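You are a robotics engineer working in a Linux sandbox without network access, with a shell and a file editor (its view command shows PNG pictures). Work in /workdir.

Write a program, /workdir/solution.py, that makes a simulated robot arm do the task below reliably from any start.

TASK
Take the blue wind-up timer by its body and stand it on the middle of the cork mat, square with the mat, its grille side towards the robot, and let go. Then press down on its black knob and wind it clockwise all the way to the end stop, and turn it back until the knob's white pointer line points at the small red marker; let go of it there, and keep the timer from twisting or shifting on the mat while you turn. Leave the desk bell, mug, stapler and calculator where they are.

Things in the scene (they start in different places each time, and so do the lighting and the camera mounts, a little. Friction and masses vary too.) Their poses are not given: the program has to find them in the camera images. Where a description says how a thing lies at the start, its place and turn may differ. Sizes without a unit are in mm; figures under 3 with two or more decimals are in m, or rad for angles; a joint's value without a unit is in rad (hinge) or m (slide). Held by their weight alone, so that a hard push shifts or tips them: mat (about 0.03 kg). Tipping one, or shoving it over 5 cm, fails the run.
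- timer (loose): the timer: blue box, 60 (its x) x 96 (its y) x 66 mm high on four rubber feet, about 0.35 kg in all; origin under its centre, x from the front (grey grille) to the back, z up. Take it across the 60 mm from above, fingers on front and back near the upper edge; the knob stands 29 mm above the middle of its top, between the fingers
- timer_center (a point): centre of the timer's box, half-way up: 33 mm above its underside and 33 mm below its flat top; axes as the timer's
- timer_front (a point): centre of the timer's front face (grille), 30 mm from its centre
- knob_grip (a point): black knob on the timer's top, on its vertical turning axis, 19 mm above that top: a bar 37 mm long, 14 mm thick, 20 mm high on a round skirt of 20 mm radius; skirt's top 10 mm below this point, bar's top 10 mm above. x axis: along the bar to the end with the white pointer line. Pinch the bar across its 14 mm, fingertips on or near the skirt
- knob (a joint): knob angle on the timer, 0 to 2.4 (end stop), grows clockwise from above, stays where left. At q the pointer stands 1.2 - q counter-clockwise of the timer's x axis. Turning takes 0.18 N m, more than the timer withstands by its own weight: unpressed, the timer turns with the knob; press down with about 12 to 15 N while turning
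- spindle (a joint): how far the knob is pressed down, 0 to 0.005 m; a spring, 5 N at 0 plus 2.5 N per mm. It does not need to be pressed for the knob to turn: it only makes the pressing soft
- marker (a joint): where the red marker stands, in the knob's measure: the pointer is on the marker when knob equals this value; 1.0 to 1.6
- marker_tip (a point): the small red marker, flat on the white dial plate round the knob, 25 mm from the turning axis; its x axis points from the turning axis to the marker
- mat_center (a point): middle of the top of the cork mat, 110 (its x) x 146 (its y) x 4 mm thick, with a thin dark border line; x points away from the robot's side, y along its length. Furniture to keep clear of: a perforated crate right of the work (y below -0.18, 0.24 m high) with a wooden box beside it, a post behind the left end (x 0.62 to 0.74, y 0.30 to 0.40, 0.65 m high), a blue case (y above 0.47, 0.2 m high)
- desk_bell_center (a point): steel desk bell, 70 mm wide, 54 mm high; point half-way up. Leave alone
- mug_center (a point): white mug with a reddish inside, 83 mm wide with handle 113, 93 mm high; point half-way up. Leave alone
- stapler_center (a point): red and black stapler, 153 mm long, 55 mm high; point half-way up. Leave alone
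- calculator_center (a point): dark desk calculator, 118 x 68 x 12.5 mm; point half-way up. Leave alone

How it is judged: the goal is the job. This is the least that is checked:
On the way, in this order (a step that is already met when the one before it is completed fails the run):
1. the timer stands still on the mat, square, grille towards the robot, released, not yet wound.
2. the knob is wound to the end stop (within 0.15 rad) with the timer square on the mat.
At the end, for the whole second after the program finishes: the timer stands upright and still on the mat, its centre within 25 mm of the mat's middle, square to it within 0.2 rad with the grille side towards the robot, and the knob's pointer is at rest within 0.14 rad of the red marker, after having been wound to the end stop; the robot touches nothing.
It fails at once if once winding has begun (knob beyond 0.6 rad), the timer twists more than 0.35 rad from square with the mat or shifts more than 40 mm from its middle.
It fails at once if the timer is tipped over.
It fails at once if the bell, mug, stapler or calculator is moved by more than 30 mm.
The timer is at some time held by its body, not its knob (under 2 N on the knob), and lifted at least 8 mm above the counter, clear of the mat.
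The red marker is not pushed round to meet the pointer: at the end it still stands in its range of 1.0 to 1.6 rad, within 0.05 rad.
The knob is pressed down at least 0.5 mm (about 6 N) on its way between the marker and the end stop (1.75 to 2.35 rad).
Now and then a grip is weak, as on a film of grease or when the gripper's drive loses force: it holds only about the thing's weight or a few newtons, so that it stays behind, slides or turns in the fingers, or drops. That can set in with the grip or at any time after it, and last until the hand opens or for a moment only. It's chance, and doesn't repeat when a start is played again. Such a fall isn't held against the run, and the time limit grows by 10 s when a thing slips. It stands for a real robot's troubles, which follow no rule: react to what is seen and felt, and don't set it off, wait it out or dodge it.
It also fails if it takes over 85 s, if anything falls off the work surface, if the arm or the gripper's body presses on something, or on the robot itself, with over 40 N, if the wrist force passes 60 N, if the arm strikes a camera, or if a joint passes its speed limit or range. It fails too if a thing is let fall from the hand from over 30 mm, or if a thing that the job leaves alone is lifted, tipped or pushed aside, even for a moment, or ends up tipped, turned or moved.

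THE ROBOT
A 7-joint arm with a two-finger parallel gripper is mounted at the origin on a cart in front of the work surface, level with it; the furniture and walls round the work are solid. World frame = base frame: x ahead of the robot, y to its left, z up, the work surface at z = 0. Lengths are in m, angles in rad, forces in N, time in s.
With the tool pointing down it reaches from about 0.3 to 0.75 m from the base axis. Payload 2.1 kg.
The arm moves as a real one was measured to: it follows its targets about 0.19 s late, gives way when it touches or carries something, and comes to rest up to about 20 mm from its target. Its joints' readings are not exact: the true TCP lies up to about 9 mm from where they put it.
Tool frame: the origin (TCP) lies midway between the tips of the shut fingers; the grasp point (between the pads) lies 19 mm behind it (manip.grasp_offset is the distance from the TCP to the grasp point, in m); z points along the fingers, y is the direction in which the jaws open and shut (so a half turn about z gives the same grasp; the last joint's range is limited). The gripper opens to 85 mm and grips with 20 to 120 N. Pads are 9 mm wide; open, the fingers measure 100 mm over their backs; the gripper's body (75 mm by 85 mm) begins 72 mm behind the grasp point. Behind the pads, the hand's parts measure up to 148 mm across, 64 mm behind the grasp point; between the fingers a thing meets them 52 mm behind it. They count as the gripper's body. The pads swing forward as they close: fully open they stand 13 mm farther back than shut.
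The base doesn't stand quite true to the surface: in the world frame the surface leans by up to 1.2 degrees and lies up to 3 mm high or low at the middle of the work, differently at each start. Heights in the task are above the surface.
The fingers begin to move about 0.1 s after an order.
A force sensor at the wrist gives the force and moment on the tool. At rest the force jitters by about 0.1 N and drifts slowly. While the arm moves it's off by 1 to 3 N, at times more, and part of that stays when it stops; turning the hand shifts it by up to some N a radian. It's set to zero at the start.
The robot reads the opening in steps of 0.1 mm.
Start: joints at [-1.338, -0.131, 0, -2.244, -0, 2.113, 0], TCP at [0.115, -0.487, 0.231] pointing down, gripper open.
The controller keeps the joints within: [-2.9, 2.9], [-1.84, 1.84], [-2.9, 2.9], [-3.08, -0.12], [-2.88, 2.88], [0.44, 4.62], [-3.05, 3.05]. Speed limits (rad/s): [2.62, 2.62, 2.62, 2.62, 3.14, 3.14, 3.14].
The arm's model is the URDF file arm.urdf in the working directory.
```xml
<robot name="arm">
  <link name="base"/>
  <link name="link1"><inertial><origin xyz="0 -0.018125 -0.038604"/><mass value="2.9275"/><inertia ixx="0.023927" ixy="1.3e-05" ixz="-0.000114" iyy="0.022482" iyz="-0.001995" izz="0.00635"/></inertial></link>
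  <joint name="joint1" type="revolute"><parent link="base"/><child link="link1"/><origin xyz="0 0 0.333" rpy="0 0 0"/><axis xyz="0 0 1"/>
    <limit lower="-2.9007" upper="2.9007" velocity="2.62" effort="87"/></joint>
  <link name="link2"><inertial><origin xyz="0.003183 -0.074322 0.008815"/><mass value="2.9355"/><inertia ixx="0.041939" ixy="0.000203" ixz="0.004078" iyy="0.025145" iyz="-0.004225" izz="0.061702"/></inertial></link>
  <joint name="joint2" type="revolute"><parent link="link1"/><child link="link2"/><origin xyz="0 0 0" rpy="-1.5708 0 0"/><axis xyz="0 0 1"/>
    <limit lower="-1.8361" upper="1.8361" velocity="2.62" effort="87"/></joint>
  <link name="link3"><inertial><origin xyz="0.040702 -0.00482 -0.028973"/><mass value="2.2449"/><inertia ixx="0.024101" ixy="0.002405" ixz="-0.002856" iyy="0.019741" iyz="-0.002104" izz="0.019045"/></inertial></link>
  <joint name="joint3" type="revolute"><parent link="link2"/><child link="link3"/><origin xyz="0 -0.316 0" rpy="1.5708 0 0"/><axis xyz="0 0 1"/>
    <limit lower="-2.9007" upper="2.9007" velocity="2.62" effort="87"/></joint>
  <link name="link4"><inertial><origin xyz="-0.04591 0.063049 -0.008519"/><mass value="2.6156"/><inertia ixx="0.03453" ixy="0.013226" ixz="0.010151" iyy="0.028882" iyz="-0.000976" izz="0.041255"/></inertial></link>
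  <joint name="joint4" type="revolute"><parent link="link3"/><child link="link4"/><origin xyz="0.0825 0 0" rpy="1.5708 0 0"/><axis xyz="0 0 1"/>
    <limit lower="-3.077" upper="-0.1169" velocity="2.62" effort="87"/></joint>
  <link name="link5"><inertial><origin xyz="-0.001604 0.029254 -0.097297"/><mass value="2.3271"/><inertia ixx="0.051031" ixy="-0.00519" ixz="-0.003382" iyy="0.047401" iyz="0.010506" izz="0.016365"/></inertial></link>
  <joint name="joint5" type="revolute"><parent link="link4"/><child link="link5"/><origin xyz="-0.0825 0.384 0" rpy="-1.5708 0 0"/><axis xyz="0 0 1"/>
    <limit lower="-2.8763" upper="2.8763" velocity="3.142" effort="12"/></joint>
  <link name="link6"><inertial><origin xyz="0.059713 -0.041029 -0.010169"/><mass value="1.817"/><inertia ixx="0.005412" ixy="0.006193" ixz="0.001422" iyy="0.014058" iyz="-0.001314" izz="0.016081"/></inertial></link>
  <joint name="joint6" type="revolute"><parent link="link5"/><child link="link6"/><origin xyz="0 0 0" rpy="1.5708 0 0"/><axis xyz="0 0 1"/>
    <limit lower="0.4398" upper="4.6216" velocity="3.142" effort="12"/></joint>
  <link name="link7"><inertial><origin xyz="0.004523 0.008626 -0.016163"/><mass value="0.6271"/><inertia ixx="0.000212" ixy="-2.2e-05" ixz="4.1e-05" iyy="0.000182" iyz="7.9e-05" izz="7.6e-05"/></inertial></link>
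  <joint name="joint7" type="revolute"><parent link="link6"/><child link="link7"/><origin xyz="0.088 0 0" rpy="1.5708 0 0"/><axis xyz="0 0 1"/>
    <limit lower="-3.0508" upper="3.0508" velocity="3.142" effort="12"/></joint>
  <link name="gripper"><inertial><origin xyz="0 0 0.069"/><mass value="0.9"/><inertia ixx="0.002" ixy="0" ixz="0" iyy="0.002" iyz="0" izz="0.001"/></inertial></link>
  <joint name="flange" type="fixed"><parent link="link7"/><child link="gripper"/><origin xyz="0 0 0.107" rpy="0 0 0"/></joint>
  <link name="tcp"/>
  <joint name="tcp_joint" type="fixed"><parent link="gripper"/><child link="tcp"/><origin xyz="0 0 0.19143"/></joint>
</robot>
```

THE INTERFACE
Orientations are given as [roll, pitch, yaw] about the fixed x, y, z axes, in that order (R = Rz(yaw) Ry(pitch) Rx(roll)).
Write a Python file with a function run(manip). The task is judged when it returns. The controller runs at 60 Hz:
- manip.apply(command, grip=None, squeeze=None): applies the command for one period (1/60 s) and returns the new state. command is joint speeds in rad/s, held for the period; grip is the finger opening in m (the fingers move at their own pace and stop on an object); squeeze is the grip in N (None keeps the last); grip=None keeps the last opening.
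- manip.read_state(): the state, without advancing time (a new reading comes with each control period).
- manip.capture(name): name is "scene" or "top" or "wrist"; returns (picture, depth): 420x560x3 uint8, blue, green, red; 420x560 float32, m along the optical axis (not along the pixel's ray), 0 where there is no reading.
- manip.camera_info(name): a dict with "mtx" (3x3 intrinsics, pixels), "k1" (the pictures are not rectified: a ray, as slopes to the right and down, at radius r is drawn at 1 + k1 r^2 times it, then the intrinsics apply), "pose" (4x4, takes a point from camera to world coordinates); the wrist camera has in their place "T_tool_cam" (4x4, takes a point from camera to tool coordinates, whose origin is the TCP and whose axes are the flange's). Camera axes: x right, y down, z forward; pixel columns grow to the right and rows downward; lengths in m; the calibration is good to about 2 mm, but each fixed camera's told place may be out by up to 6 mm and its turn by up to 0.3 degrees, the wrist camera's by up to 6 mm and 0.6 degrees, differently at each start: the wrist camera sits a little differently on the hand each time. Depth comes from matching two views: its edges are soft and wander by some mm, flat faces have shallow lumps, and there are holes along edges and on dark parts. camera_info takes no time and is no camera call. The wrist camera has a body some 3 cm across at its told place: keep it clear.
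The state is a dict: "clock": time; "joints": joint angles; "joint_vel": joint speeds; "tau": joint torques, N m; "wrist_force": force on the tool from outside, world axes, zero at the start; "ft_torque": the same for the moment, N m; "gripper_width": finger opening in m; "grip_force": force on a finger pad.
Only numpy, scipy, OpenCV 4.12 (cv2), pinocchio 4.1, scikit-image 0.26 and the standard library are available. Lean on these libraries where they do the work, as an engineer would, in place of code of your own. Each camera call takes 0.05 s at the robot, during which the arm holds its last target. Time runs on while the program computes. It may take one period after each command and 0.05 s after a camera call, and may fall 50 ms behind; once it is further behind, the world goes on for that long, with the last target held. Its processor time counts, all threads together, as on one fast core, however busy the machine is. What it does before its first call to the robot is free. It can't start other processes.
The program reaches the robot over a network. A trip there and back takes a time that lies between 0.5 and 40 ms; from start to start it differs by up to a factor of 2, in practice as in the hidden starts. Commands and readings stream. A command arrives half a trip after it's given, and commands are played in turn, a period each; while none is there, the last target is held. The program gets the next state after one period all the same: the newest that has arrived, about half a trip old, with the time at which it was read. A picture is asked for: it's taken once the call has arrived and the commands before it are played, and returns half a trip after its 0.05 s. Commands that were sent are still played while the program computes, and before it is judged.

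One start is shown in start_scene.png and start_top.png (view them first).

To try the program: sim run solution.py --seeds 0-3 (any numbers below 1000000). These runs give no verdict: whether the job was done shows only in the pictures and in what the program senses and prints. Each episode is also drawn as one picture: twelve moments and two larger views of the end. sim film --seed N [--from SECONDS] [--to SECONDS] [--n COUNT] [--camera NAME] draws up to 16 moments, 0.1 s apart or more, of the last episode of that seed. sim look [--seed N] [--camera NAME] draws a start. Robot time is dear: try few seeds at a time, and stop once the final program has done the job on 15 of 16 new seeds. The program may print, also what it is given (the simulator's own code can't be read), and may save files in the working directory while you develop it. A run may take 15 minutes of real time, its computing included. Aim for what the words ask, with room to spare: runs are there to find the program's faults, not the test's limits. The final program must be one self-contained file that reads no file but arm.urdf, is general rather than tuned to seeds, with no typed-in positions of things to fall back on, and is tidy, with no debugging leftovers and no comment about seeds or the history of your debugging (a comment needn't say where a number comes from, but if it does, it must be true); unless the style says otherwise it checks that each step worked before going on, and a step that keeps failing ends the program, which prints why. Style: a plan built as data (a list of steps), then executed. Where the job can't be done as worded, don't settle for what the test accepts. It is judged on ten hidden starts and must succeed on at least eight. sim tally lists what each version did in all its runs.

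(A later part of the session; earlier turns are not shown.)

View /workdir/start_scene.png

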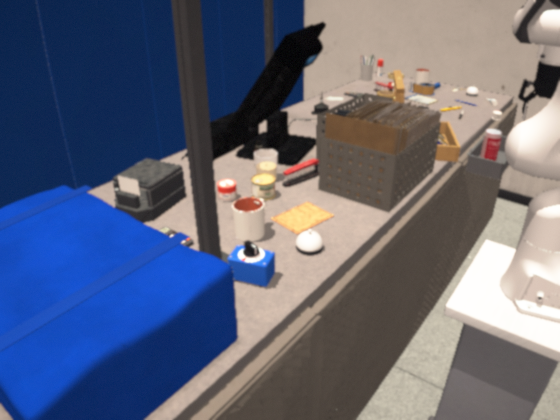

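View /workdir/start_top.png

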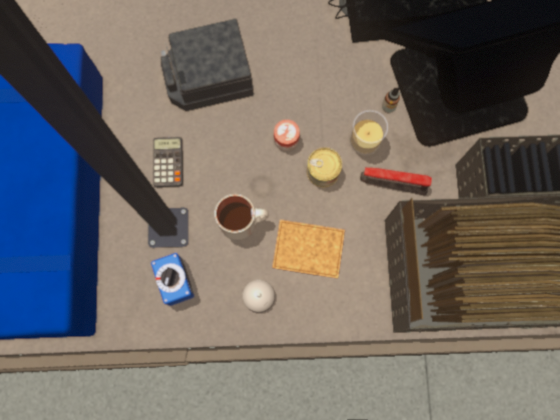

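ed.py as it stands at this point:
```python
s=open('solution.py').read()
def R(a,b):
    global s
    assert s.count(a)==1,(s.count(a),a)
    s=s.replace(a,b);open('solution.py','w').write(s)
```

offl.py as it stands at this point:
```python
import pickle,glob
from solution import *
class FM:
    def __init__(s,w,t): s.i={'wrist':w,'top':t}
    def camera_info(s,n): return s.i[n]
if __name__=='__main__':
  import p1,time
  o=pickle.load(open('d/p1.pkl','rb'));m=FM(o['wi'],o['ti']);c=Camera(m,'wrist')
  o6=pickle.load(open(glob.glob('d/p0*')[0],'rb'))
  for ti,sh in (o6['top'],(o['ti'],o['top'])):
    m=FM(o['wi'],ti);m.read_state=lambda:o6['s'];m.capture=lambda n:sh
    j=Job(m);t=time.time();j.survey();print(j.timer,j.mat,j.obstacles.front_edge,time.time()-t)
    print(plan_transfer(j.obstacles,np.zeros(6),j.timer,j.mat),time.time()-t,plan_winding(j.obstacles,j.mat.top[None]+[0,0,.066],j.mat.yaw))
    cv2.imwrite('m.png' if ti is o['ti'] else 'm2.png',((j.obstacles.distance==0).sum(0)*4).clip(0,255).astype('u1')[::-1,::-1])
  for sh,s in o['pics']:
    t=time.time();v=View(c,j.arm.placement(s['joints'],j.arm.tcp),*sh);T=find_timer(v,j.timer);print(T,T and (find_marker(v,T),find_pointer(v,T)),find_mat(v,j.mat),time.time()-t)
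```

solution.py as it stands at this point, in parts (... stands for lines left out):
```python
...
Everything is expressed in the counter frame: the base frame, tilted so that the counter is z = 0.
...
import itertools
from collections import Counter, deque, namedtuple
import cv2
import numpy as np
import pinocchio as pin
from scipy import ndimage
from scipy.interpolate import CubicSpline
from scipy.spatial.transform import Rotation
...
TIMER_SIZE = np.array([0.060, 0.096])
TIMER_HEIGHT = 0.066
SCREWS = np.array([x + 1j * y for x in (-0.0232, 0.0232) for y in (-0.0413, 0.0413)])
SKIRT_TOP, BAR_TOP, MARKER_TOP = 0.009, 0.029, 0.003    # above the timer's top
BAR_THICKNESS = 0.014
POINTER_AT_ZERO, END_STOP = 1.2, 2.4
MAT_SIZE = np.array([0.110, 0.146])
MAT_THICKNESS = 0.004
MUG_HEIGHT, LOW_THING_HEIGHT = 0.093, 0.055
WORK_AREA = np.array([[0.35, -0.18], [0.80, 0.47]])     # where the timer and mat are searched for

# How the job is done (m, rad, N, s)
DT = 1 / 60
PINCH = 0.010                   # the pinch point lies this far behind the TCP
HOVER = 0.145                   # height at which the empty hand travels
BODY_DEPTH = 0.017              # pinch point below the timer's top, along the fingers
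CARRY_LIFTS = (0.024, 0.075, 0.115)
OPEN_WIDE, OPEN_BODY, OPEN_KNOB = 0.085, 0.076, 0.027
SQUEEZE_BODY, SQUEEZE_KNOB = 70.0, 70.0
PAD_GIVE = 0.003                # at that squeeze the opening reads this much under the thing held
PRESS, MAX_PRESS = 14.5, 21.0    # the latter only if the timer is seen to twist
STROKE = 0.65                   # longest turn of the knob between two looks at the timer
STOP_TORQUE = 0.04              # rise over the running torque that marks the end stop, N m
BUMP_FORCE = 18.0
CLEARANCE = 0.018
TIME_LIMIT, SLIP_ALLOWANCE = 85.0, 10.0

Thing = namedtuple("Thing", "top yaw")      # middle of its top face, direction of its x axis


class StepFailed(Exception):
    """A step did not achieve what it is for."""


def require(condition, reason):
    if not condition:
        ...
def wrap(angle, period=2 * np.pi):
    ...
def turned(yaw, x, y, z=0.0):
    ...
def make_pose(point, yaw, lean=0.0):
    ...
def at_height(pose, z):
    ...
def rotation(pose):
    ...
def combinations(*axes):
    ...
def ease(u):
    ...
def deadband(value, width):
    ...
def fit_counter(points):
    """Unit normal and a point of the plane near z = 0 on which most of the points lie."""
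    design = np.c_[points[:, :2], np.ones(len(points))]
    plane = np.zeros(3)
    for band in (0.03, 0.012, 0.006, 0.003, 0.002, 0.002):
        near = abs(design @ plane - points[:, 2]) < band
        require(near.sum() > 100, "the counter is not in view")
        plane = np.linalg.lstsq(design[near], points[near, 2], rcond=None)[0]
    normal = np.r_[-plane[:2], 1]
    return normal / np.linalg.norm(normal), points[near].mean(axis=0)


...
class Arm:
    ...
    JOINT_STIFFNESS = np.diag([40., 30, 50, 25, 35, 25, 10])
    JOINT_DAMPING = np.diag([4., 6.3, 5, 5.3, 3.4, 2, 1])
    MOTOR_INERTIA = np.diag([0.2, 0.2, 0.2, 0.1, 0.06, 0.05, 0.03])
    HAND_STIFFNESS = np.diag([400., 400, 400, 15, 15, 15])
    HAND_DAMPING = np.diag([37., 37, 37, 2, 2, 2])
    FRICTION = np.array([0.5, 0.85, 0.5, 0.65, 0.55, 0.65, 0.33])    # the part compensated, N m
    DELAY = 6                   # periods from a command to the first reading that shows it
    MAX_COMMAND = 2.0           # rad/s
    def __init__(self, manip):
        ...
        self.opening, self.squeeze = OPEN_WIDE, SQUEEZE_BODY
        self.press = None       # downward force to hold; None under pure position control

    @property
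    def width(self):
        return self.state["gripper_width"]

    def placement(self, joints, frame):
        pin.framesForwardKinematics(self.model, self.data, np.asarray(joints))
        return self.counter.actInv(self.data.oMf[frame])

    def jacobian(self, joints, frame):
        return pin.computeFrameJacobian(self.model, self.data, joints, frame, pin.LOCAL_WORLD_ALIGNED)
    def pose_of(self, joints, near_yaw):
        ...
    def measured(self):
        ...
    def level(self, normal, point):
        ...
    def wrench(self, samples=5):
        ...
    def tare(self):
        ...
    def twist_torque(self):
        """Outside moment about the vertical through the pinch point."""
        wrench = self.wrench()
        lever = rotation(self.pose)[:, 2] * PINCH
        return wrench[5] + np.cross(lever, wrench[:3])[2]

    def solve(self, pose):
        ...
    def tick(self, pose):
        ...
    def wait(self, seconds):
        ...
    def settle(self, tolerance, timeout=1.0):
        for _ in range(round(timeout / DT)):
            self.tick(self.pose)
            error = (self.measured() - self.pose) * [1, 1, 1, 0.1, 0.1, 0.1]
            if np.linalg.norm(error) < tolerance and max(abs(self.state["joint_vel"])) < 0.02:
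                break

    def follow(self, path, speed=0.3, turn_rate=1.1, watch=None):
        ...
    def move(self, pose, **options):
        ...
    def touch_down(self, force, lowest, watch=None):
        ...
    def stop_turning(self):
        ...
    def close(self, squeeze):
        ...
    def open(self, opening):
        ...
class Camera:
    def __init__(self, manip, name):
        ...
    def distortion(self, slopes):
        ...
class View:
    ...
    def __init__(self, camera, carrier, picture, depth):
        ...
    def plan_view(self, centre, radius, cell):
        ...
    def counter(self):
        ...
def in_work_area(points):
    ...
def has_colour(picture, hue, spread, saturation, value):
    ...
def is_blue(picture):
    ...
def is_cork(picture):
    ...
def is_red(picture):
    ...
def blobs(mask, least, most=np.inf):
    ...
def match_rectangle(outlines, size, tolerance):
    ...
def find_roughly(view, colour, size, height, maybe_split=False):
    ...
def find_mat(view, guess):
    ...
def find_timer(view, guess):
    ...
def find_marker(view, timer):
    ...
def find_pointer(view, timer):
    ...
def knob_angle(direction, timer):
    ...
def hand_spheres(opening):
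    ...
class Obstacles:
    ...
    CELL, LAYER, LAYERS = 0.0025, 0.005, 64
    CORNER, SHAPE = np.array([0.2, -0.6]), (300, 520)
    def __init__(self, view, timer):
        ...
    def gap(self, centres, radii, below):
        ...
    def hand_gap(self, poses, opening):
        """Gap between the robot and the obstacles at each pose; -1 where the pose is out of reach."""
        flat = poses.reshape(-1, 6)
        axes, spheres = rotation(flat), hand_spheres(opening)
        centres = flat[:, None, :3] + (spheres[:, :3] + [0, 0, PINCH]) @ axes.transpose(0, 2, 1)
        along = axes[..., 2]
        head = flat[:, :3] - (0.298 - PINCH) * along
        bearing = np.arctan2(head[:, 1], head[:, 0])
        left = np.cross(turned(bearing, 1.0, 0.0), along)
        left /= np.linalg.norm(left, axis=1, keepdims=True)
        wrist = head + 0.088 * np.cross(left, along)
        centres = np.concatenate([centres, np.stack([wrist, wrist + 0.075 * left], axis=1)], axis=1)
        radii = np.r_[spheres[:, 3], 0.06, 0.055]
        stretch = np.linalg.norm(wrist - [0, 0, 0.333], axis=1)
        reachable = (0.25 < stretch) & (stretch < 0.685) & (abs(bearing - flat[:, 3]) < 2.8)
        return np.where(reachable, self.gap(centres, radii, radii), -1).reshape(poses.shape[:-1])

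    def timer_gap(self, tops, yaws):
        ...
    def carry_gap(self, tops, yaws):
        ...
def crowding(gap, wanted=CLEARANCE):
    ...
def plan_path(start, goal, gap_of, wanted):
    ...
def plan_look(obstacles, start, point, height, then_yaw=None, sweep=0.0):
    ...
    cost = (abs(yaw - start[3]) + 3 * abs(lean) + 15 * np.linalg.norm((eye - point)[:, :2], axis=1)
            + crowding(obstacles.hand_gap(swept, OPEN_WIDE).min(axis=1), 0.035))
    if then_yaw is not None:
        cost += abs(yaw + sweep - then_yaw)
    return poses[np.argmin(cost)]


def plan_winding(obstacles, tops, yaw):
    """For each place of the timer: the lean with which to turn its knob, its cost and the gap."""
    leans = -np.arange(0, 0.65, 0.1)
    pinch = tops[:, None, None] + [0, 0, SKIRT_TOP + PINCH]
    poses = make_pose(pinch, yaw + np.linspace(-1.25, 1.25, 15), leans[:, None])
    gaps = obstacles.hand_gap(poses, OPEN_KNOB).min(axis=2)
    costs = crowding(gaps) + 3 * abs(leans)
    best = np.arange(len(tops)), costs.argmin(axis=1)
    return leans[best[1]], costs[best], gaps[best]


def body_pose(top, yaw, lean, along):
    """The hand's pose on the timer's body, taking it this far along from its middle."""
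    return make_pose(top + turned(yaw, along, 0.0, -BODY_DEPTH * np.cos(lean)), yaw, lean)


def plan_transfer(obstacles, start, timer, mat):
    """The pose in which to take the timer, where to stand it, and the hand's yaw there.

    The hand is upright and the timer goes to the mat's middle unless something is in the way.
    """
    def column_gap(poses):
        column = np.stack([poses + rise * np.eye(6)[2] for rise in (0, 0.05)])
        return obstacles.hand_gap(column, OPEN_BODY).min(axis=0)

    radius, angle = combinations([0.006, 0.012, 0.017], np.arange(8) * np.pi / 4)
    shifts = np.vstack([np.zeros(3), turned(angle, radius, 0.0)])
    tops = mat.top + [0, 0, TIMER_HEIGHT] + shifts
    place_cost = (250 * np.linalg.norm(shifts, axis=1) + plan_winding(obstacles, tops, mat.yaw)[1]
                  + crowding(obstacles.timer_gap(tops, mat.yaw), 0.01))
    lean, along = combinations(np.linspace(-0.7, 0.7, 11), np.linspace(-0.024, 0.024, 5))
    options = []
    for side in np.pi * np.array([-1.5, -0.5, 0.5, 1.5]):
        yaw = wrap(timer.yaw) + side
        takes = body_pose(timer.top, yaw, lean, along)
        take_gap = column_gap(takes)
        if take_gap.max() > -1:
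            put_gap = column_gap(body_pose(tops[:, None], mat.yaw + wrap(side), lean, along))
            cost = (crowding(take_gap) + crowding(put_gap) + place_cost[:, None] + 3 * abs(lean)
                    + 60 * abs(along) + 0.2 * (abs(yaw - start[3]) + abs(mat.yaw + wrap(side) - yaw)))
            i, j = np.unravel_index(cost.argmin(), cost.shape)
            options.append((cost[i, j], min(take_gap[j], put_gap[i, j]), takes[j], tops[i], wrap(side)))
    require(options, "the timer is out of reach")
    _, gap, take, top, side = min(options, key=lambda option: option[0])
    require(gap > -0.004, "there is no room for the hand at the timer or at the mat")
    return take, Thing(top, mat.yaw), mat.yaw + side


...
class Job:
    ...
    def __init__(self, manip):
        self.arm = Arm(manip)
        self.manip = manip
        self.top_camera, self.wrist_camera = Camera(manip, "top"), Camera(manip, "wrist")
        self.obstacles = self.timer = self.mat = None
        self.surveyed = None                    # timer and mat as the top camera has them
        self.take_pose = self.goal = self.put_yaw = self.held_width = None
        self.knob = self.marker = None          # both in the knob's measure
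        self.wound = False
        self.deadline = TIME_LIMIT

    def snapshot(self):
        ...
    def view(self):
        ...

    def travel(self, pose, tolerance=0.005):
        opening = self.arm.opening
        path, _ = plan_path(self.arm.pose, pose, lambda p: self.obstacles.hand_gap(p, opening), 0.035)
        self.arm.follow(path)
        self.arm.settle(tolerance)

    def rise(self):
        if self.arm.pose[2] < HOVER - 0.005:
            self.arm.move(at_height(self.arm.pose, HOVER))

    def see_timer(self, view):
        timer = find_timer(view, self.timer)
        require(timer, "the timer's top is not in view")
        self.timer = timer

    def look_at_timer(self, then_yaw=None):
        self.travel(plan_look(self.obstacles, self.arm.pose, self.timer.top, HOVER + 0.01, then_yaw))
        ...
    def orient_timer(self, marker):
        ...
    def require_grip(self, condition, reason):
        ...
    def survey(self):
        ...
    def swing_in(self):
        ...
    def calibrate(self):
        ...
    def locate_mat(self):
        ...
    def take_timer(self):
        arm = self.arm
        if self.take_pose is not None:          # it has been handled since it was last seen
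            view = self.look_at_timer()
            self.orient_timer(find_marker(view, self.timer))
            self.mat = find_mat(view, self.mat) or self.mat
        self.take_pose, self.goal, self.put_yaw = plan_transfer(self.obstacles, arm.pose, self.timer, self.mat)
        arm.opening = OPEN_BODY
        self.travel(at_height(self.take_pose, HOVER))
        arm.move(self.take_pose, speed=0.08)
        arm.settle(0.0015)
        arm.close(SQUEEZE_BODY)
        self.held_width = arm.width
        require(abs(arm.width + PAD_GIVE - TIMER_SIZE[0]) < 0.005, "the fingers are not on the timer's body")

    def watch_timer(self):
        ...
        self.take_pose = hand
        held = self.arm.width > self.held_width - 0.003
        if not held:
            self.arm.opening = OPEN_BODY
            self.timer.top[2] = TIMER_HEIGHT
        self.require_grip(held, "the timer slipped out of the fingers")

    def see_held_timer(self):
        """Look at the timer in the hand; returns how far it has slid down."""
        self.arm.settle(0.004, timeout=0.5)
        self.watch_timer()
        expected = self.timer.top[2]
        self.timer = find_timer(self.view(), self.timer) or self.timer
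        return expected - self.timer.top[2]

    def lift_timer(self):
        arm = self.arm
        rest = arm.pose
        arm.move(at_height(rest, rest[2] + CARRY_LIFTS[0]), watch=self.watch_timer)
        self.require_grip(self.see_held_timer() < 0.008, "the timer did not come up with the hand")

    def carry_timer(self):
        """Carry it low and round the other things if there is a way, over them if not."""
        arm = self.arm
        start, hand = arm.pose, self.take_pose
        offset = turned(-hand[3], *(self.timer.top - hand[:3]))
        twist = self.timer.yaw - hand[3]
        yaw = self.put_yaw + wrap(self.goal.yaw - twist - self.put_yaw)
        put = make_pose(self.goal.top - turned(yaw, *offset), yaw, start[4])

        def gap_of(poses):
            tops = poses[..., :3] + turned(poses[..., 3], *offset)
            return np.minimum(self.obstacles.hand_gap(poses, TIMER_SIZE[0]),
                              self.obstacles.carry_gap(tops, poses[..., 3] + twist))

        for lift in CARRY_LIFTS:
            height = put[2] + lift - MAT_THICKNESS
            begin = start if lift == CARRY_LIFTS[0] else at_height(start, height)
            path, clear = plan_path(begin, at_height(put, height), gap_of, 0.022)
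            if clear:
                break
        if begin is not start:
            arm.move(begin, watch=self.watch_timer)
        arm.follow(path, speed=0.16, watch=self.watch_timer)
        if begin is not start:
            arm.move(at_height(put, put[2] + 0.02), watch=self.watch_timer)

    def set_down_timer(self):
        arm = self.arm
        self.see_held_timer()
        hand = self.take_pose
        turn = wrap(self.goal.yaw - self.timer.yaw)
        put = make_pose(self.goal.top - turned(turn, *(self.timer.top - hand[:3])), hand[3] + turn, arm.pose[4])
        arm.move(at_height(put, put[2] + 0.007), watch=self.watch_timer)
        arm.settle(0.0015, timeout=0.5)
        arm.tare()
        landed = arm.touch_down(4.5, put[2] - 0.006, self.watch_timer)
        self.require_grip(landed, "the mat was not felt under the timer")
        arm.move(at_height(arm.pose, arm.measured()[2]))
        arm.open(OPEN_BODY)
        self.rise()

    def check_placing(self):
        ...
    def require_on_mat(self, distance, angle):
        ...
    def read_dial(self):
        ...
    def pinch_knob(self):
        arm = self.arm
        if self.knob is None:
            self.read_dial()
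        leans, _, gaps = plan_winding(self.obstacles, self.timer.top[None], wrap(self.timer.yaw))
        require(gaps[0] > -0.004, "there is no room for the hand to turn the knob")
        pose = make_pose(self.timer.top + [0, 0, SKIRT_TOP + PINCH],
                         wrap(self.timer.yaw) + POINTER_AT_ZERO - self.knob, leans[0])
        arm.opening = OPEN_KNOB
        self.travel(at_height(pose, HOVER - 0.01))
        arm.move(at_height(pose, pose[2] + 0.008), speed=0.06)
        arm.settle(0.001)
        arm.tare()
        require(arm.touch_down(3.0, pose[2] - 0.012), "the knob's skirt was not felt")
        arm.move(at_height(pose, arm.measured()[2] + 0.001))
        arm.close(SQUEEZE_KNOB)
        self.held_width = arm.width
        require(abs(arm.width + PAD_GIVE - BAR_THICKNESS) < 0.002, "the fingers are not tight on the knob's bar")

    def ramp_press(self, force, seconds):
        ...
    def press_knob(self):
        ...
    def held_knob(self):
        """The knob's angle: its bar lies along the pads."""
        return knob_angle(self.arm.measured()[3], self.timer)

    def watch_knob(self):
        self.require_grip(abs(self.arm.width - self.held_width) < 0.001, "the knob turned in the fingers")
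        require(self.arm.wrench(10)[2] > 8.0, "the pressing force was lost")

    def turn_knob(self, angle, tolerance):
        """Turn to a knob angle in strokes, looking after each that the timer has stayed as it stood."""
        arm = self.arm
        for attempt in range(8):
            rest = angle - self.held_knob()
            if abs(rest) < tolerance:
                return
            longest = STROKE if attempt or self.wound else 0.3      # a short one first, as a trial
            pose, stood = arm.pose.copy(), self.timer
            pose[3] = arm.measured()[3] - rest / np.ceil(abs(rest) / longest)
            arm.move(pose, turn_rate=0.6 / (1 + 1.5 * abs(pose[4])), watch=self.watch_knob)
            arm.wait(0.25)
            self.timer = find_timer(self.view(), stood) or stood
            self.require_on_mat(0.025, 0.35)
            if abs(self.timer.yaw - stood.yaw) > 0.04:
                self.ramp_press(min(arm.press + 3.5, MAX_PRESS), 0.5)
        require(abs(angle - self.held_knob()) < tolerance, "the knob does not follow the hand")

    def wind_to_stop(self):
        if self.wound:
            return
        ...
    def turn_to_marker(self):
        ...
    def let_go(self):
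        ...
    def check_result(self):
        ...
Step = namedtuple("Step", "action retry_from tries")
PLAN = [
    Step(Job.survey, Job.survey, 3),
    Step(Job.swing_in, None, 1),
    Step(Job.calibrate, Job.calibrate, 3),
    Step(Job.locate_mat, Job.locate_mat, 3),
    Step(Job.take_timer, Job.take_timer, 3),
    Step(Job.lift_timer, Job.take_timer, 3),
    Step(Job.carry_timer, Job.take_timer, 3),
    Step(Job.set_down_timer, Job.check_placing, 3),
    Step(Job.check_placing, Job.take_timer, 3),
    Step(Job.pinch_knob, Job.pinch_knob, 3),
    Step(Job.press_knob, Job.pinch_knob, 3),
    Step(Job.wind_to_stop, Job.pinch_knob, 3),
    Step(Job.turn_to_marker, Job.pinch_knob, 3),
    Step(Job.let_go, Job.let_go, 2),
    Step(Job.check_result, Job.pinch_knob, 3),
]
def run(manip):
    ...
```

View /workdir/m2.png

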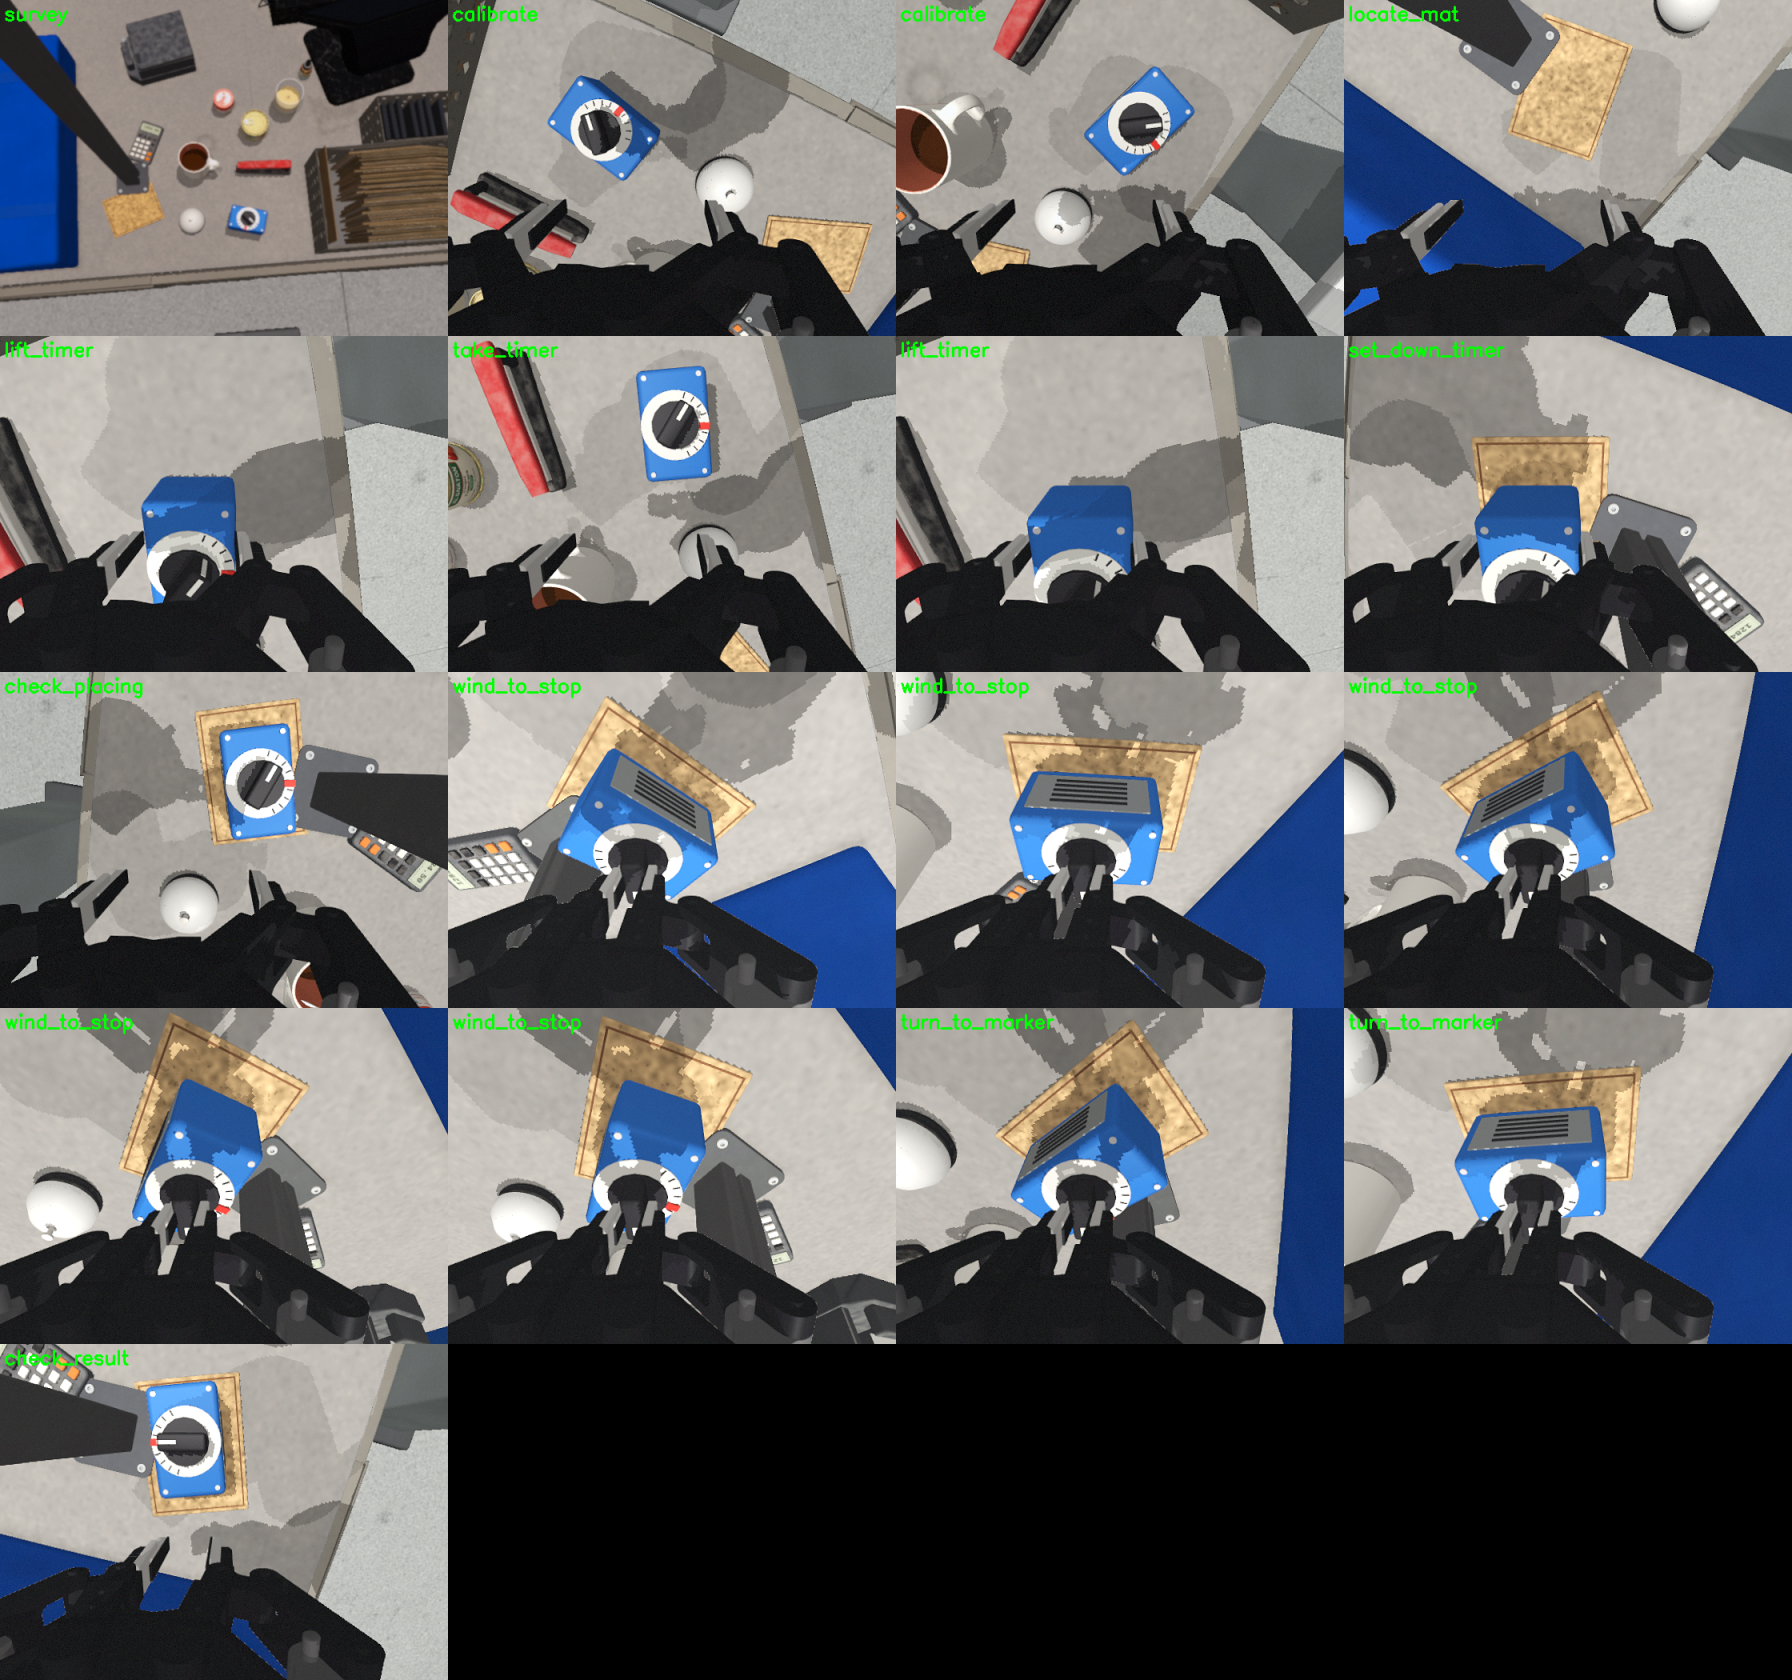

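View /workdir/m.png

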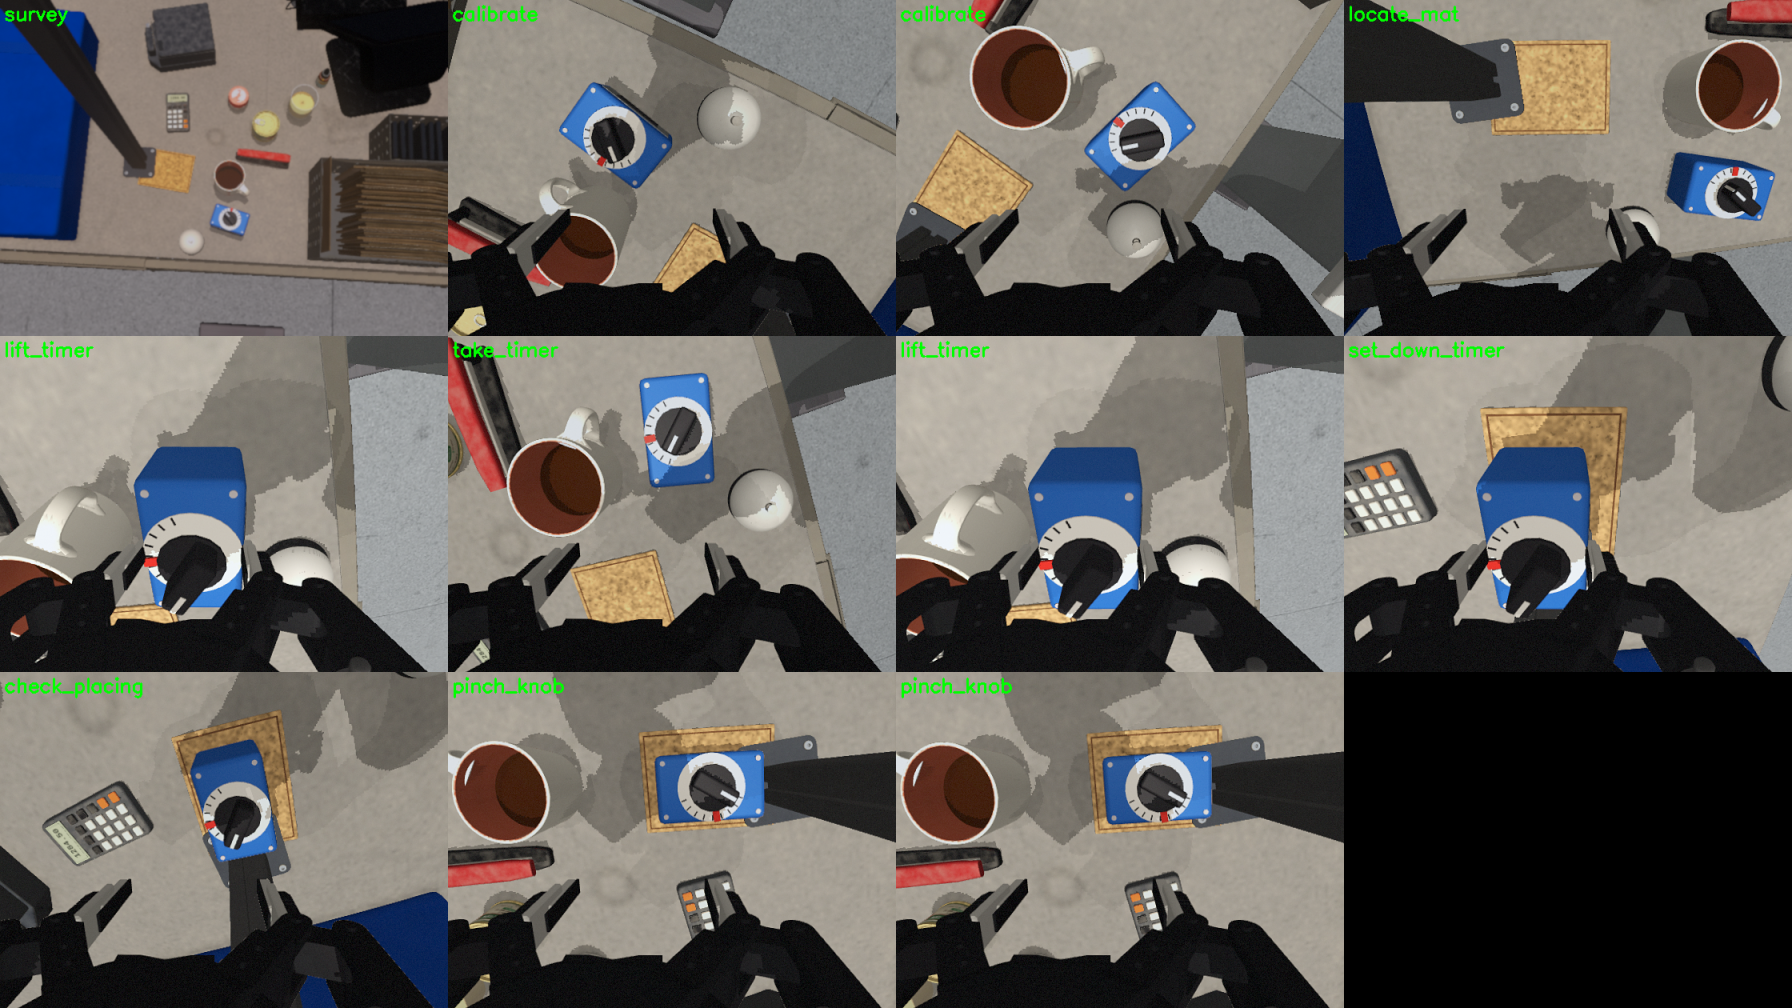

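```bash
cd /workdir; python3 - <<'E'
from ed import R
import ed
def between(a,b): return ed.s[ed.s.index(a):ed.s.index(b)]
R('HOVER = 0.145 ','HAND_LENGTH = 0.298 - PINCH     # from the last joint\'s origin, about which moments are read, to that point\nHOVER = 0.145 ')
R('''        lever = rotation(self.pose)[:, 2] * PINCH
        return wrench[5] + np.cross''','''        lever = rotation(self.pose)[:, 2] * HAND_LENGTH
        return wrench[5] - np.cross''')
R('(0.298 - PINCH) * along','HAND_LENGTH * along')
R('CLEARANCE = 0.018','CLEARANCE = 0.018\nLEAST_GAP = -0.004              # the models of hand and obstacles are oversize by more than this')
R('["joint_vel"])) < 0.02','["joint_vel"])) < 0.03')
R('''direction of its x axis
''','''direction of its x axis
KnobGrip = namedtuple("KnobGrip", "flip lean span gap")     # span: the knob angles it is used for
''')
R(between('def plan_winding','def body_pose'),'''def plan_winding(obstacles, timer, stations):
    """The first of the grips with which to turn the knob through the stations, and the cost of all.

    One upright grip does it in the open; next to furniture the hand leans, and may have to regrip.
    """
    route = np.concatenate([np.linspace(a, b, 2 + int(abs(b - a) / 0.15)) for a, b in zip(stations, stations[1:])])
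    flip, lean = combinations([0, -np.pi, np.pi], np.linspace(-0.6, 0.6, 13))
    poses = make_pose(timer.top + [0, 0, SKIRT_TOP + PINCH],
                      wrap(timer.yaw) + POINTER_AT_ZERO - route + flip[:, None], lean[:, None])
    gaps = obstacles.hand_gap(poses, OPEN_KNOB)
    remaining = np.zeros(len(route))            # cost from each angle of the route to its end
    for i in reversed(range(len(route) - 1)):
        least = np.minimum.accumulate(gaps[:, i:], axis=1)[:, 1:]
        costs = 3 + 3 * abs(lean[:, None]) + crowding(least) + remaining[i + 1:]
        remaining[i] = costs.min()
    k, end = np.unravel_index(costs.argmin(), costs.shape)
    return KnobGrip(flip[k], lean[k], (route[:end + 2].min(), route[:end + 2].max()), least[k, end]), remaining[0]


''')
R('''def plan_transfer(obstacles, start, timer, mat):''','def plan_transfer(obstacles, start, timer, mat, marker):')
R('''    place_cost = (250 * np.linalg.norm(shifts, axis=1) + plan_winding(obstacles, tops, mat.yaw)[1]
                  + crowding(obstacles.timer_gap(tops, mat.yaw), 0.01))
''','''    place_cost = 250 * np.linalg.norm(shifts, axis=1) + crowding(obstacles.timer_gap(tops, mat.yaw), 0.01)
    place_cost += [plan_winding(obstacles, Thing(top, mat.yaw), [0.1, END_STOP + 0.04, marker])[1] for top in tops]
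''')
R('require(gap > -0.004,','require(gap > LEAST_GAP,')
R('''        self.take_pose, self.goal, self.put_yaw = plan_transfer(self.obstacles, arm.pose, self.timer, self.mat)
        arm.opening = OPEN_BODY
        self.travel(at_height(self.take_pose, HOVER))
''','''        pose, self.goal, self.put_yaw = plan_transfer(self.obstacles, arm.pose, self.timer, self.mat, self.marker)
        arm.opening = OPEN_BODY
        self.take_pose = self.hover_over(pose)
''')
R('''"the fingers are not on the timer's body")
''','''"the fingers are not on the timer's body")
        require(arm.grips_firmly(), "the grip on the timer is weak")
''')
R('''    def placement(self''','''    def grips_firmly(self):
        return self.state["grip_force"] > 0.65 * self.squeeze

    def placement(self''')
R('''    def rise(self):''','''    def hover_over(self, pose):
        """Go above a pose on the timer; returns that pose as corrected by a last look from there."""
        self.travel(at_height(pose, HOVER - 0.008))
        before = self.timer
        self.timer = find_timer(self.view(), before) or before
        return pose + make_pose(self.timer.top - before.top, self.timer.yaw - before.yaw)

    def rise(self):''')
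R('''        path, _ = plan_path(self.arm.pose, pose, lambda p: self.obstacles.hand_gap(p, opening), 0.035)
''','''        path, _ = plan_path(self.arm.pose, pose, lambda p: self.obstacles.hand_gap(p, opening), 0.035)
        require(self.obstacles.hand_gap(path[2:], opening).min() > LEAST_GAP, "there is no free way for the hand")
''')
R('''not in view")
        self.mat = mat
''','''not in view")
        self.mat = mat
        room = [self.obstacles.gap(thing.top[None] + [0, 0, 0.3], 0.0, 0.0) for thing in (self.timer, mat)]
        if room[1] < room[0]:                   # match the map to the arm where it is tightest
            self.obstacles.shift = (self.surveyed[1].top - mat.top)[:2]
''')
R('''    def see_held_timer''','''    def watch_timer_and_grip(self):
        """As watch_timer, where the timer can be stood down on the spot if the grip weakens."""
        self.watch_timer()
        require(self.arm.grips_firmly(), "the grip on the timer has weakened")

    def see_held_timer''')
R('CARRY_LIFTS[0]), watch=self.watch_timer)','CARRY_LIFTS[0]), watch=self.watch_timer_and_grip)')
R(between('''        if begin is not start:
            arm.move(begin''','    def set_down_timer'),'''        if begin is start:
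            arm.follow(path, speed=0.13, watch=self.watch_timer_and_grip)
        else:
            arm.move(begin, watch=self.watch_timer_and_grip)
            arm.follow(path, speed=0.16, watch=self.watch_timer)
            arm.move(at_height(put, put[2] + 0.02), watch=self.watch_timer)

''')
R(between('        leans, _, gaps = plan_winding','        arm.move(at_height(pose, pose[2] + 0.008)'),'''        stations = [self.knob, self.marker] if self.wound else [self.knob, END_STOP + 0.04, self.marker]
        self.grip, _ = plan_winding(self.obstacles, self.timer, stations)
        require(self.grip.gap > LEAST_GAP, "there is no room for the hand to turn the knob")
        yaw = wrap(self.timer.yaw) + POINTER_AT_ZERO - self.knob + self.grip.flip
        arm.opening = OPEN_KNOB
        pose = self.hover_over(make_pose(self.timer.top + [0, 0, SKIRT_TOP + PINCH], yaw, self.grip.lean))
''')
R('self.put_yaw = self.held_width = None','self.put_yaw = self.held_width = self.grip = None')
R('knob_angle(self.arm.measured()[3], self.timer)','knob_angle(self.arm.measured()[3] - self.grip.flip, self.timer)')
R('''        self.require_grip(abs(self.arm.width - self.held_width) < 0.001''','''        require(self.arm.grips_firmly(), "the grip on the knob has weakened")
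        self.require_grip(abs(self.arm.width - self.held_width) < 0.001''')
R('''    def turn_knob(self, angle, tolerance):
''','''    def turn_knob(self, angle, tolerance):
        """Turn to a knob angle, gripping afresh where the present grip runs out of room."""
        for _ in range(4):
            limit = np.clip(angle, *self.grip.span)
            if abs(limit - angle) < 0.03:
                return self.turn_held_knob(angle, tolerance)
            self.turn_held_knob(limit, 0.05)
            reached = self.held_knob()
            self.let_go()
            self.knob = reached
            self.pinch_knob()
            self.press_knob()
        raise StepFailed("the knob takes too many grips")

    def turn_held_knob(self, angle, tolerance):
''')
E
sed -i "s/spy('plan_winding'.*/spy('plan_winding',lambda r,a:a[2][0]!=0.1 and (abs(r[0].lean)>.01 or r[0].flip) and f'{np.r_[r[0].flip,r[0].lean,r[0].span,r[0].gap]}')/" tail.py
cat > grid.py <<'E'
from offl import *
import time
np.set_printoptions(precision=3,suppress=True,linewidth=220)
o=pickle.load(open('d/p1.pkl','rb'));o6=pickle.load(open(glob.glob('d/p0*')[0],'rb'))
m=FM(o['wi'],o6['top'][0]);m.read_state=lambda:o6['s'];m.capture=lambda n:o6['top'][1]
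j=Job(m);j.survey();ob=j.obstacles;T=Thing(np.array([.49,0.0,.066]),1.)
for x,y,a in[(.654,.27,-.12),(.62,.25,-.3),(.6,.35,.25),(.61,.35,.25),(.583,.359,.3),(.6,.385,.15),(.6,.305,.2),(.565,.35,0),(.58,.26,-.3),(.58,.3,0),(.68,.21,0),(.63,.28,.2),(.55,.37,-.3),(.49,.39,0)]:
    M=Thing(np.array([x,y,.004]),a);t=time.time()
    try: take,goal,py=plan_transfer(ob,np.zeros(6),T,M,1.2)
    except StepFailed as e: print(x,y,e);continue
    print((x,y,a),'t%.2f'%(time.time()-t),'lean',take[4].round(2),'along',np.linalg.norm((take[:3]-T.top)[:2]).round(3),'shift',(goal.top-M.top)[:2],end=' | ')
    k,w,prev=.2,False,None
    for _ in range(5):
        g,c=plan_winding(ob,goal,[k,1.2] if w else [k,2.44,1.2]);print(np.r_[g.flip,g.lean,g.span,g.gap],end=' ')
        P=lambda k:at_height(make_pose(goal.top,a+1.2-k+g.flip,g.lean),.14)
        if prev is not None: print('path',ob.hand_gap(plan_path(prev,P(k),lambda p:ob.hand_gap(p,.027),.035)[0],.027).min().round(3),end=' ')
        w|=g.span[1]>2.4
        if w and g.span[0]<=1.2:break
        k=g.span[0] if w else g.span[1];prev=P(k)
    print()
E
python3 grid.py
```

```text
(0.654, 0.27, -0.12) t0.12 lean -0.14 along 0.0 shift [ 0.    -0.017] | [ 0.    -0.6    0.2    1.245  0.017] [0.    0.2   1.2   2.44  0.005] path 0.006 
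(0.62, 0.25, -0.3) t0.12 lean 0.0 along 0.0 shift [ 0.    -0.006] | [0.    0.1   0.2   2.44  0.007] 
(0.6, 0.35, 0.25) t0.11 lean -0.14 along 0.024 shift [-0.008 -0.008] | [ 0.    -0.5    0.2    2.44   0.008] 
(0.61, 0.35, 0.25) t0.11 lean 0.28 along 0.024 shift [-0.012 -0.012] | [ 0.    -0.5    0.2    2.44   0.009] 
(0.583, 0.359, 0.3) t0.12 lean 0.0 along 0.024 shift [0. 0.] | [ 0.    -0.6    0.2    0.947  0.021] [ 0.    -0.3    0.947  2.44   0.022] path 0.022 
(0.6, 0.385, 0.15) t0.12 lean 0.0 along 0.012 shift [-0.012  0.   ] | [ 0.    -0.6    0.2    1.096  0.016] [3.142 0.3   1.096 2.44  0.019] path 0.019 
(0.6, 0.305, 0.2) t0.12 lean 0.0 along 0.024 shift [0. 0.] | [ 0.    -0.6    0.2    2.44   0.015] 
(0.565, 0.35, 0) t0.11 lean 0.0 along 0.0 shift [0. 0.] | [ 0.    -0.3    0.2    2.44   0.018] 
(0.58, 0.26, -0.3) t0.11 lean 0.14 along 0.0 shift [0. 0.] | [0.    0.    0.2   2.44  0.021] 
(0.58, 0.3, 0) t0.11 lean 0.14 along 0.0 shift [0. 0.] | [ 0.    -0.6    0.2    2.44   0.019] 
(0.68, 0.21, 0) t0.11 lean 0.0 along 0.0 shift [0. 0.] | [0.   0.   0.2  2.44 0.02] 
(0.63, 0.28, 0.2) t0.11 lean -0.28 along 0.0 shift [-0.008 -0.008] | [ 0.    -0.6    0.2    1.992  0.018] [0.    0.5   1.992 2.44  0.017] path 0.017 [ 0.    -0.6    1.2    1.992  0.018] path 0.017 
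(0.55, 0.37, -0.3) t0.11 lean 0.0 along 0.0 shift [0. 0.] | [ 0.    -0.1    0.2    2.44   0.013] 
(0.49, 0.39, 0) t0.11 lean 0.0 along 0.0 shift [0. 0.] | [0.    0.    0.2   2.44  0.033]
```

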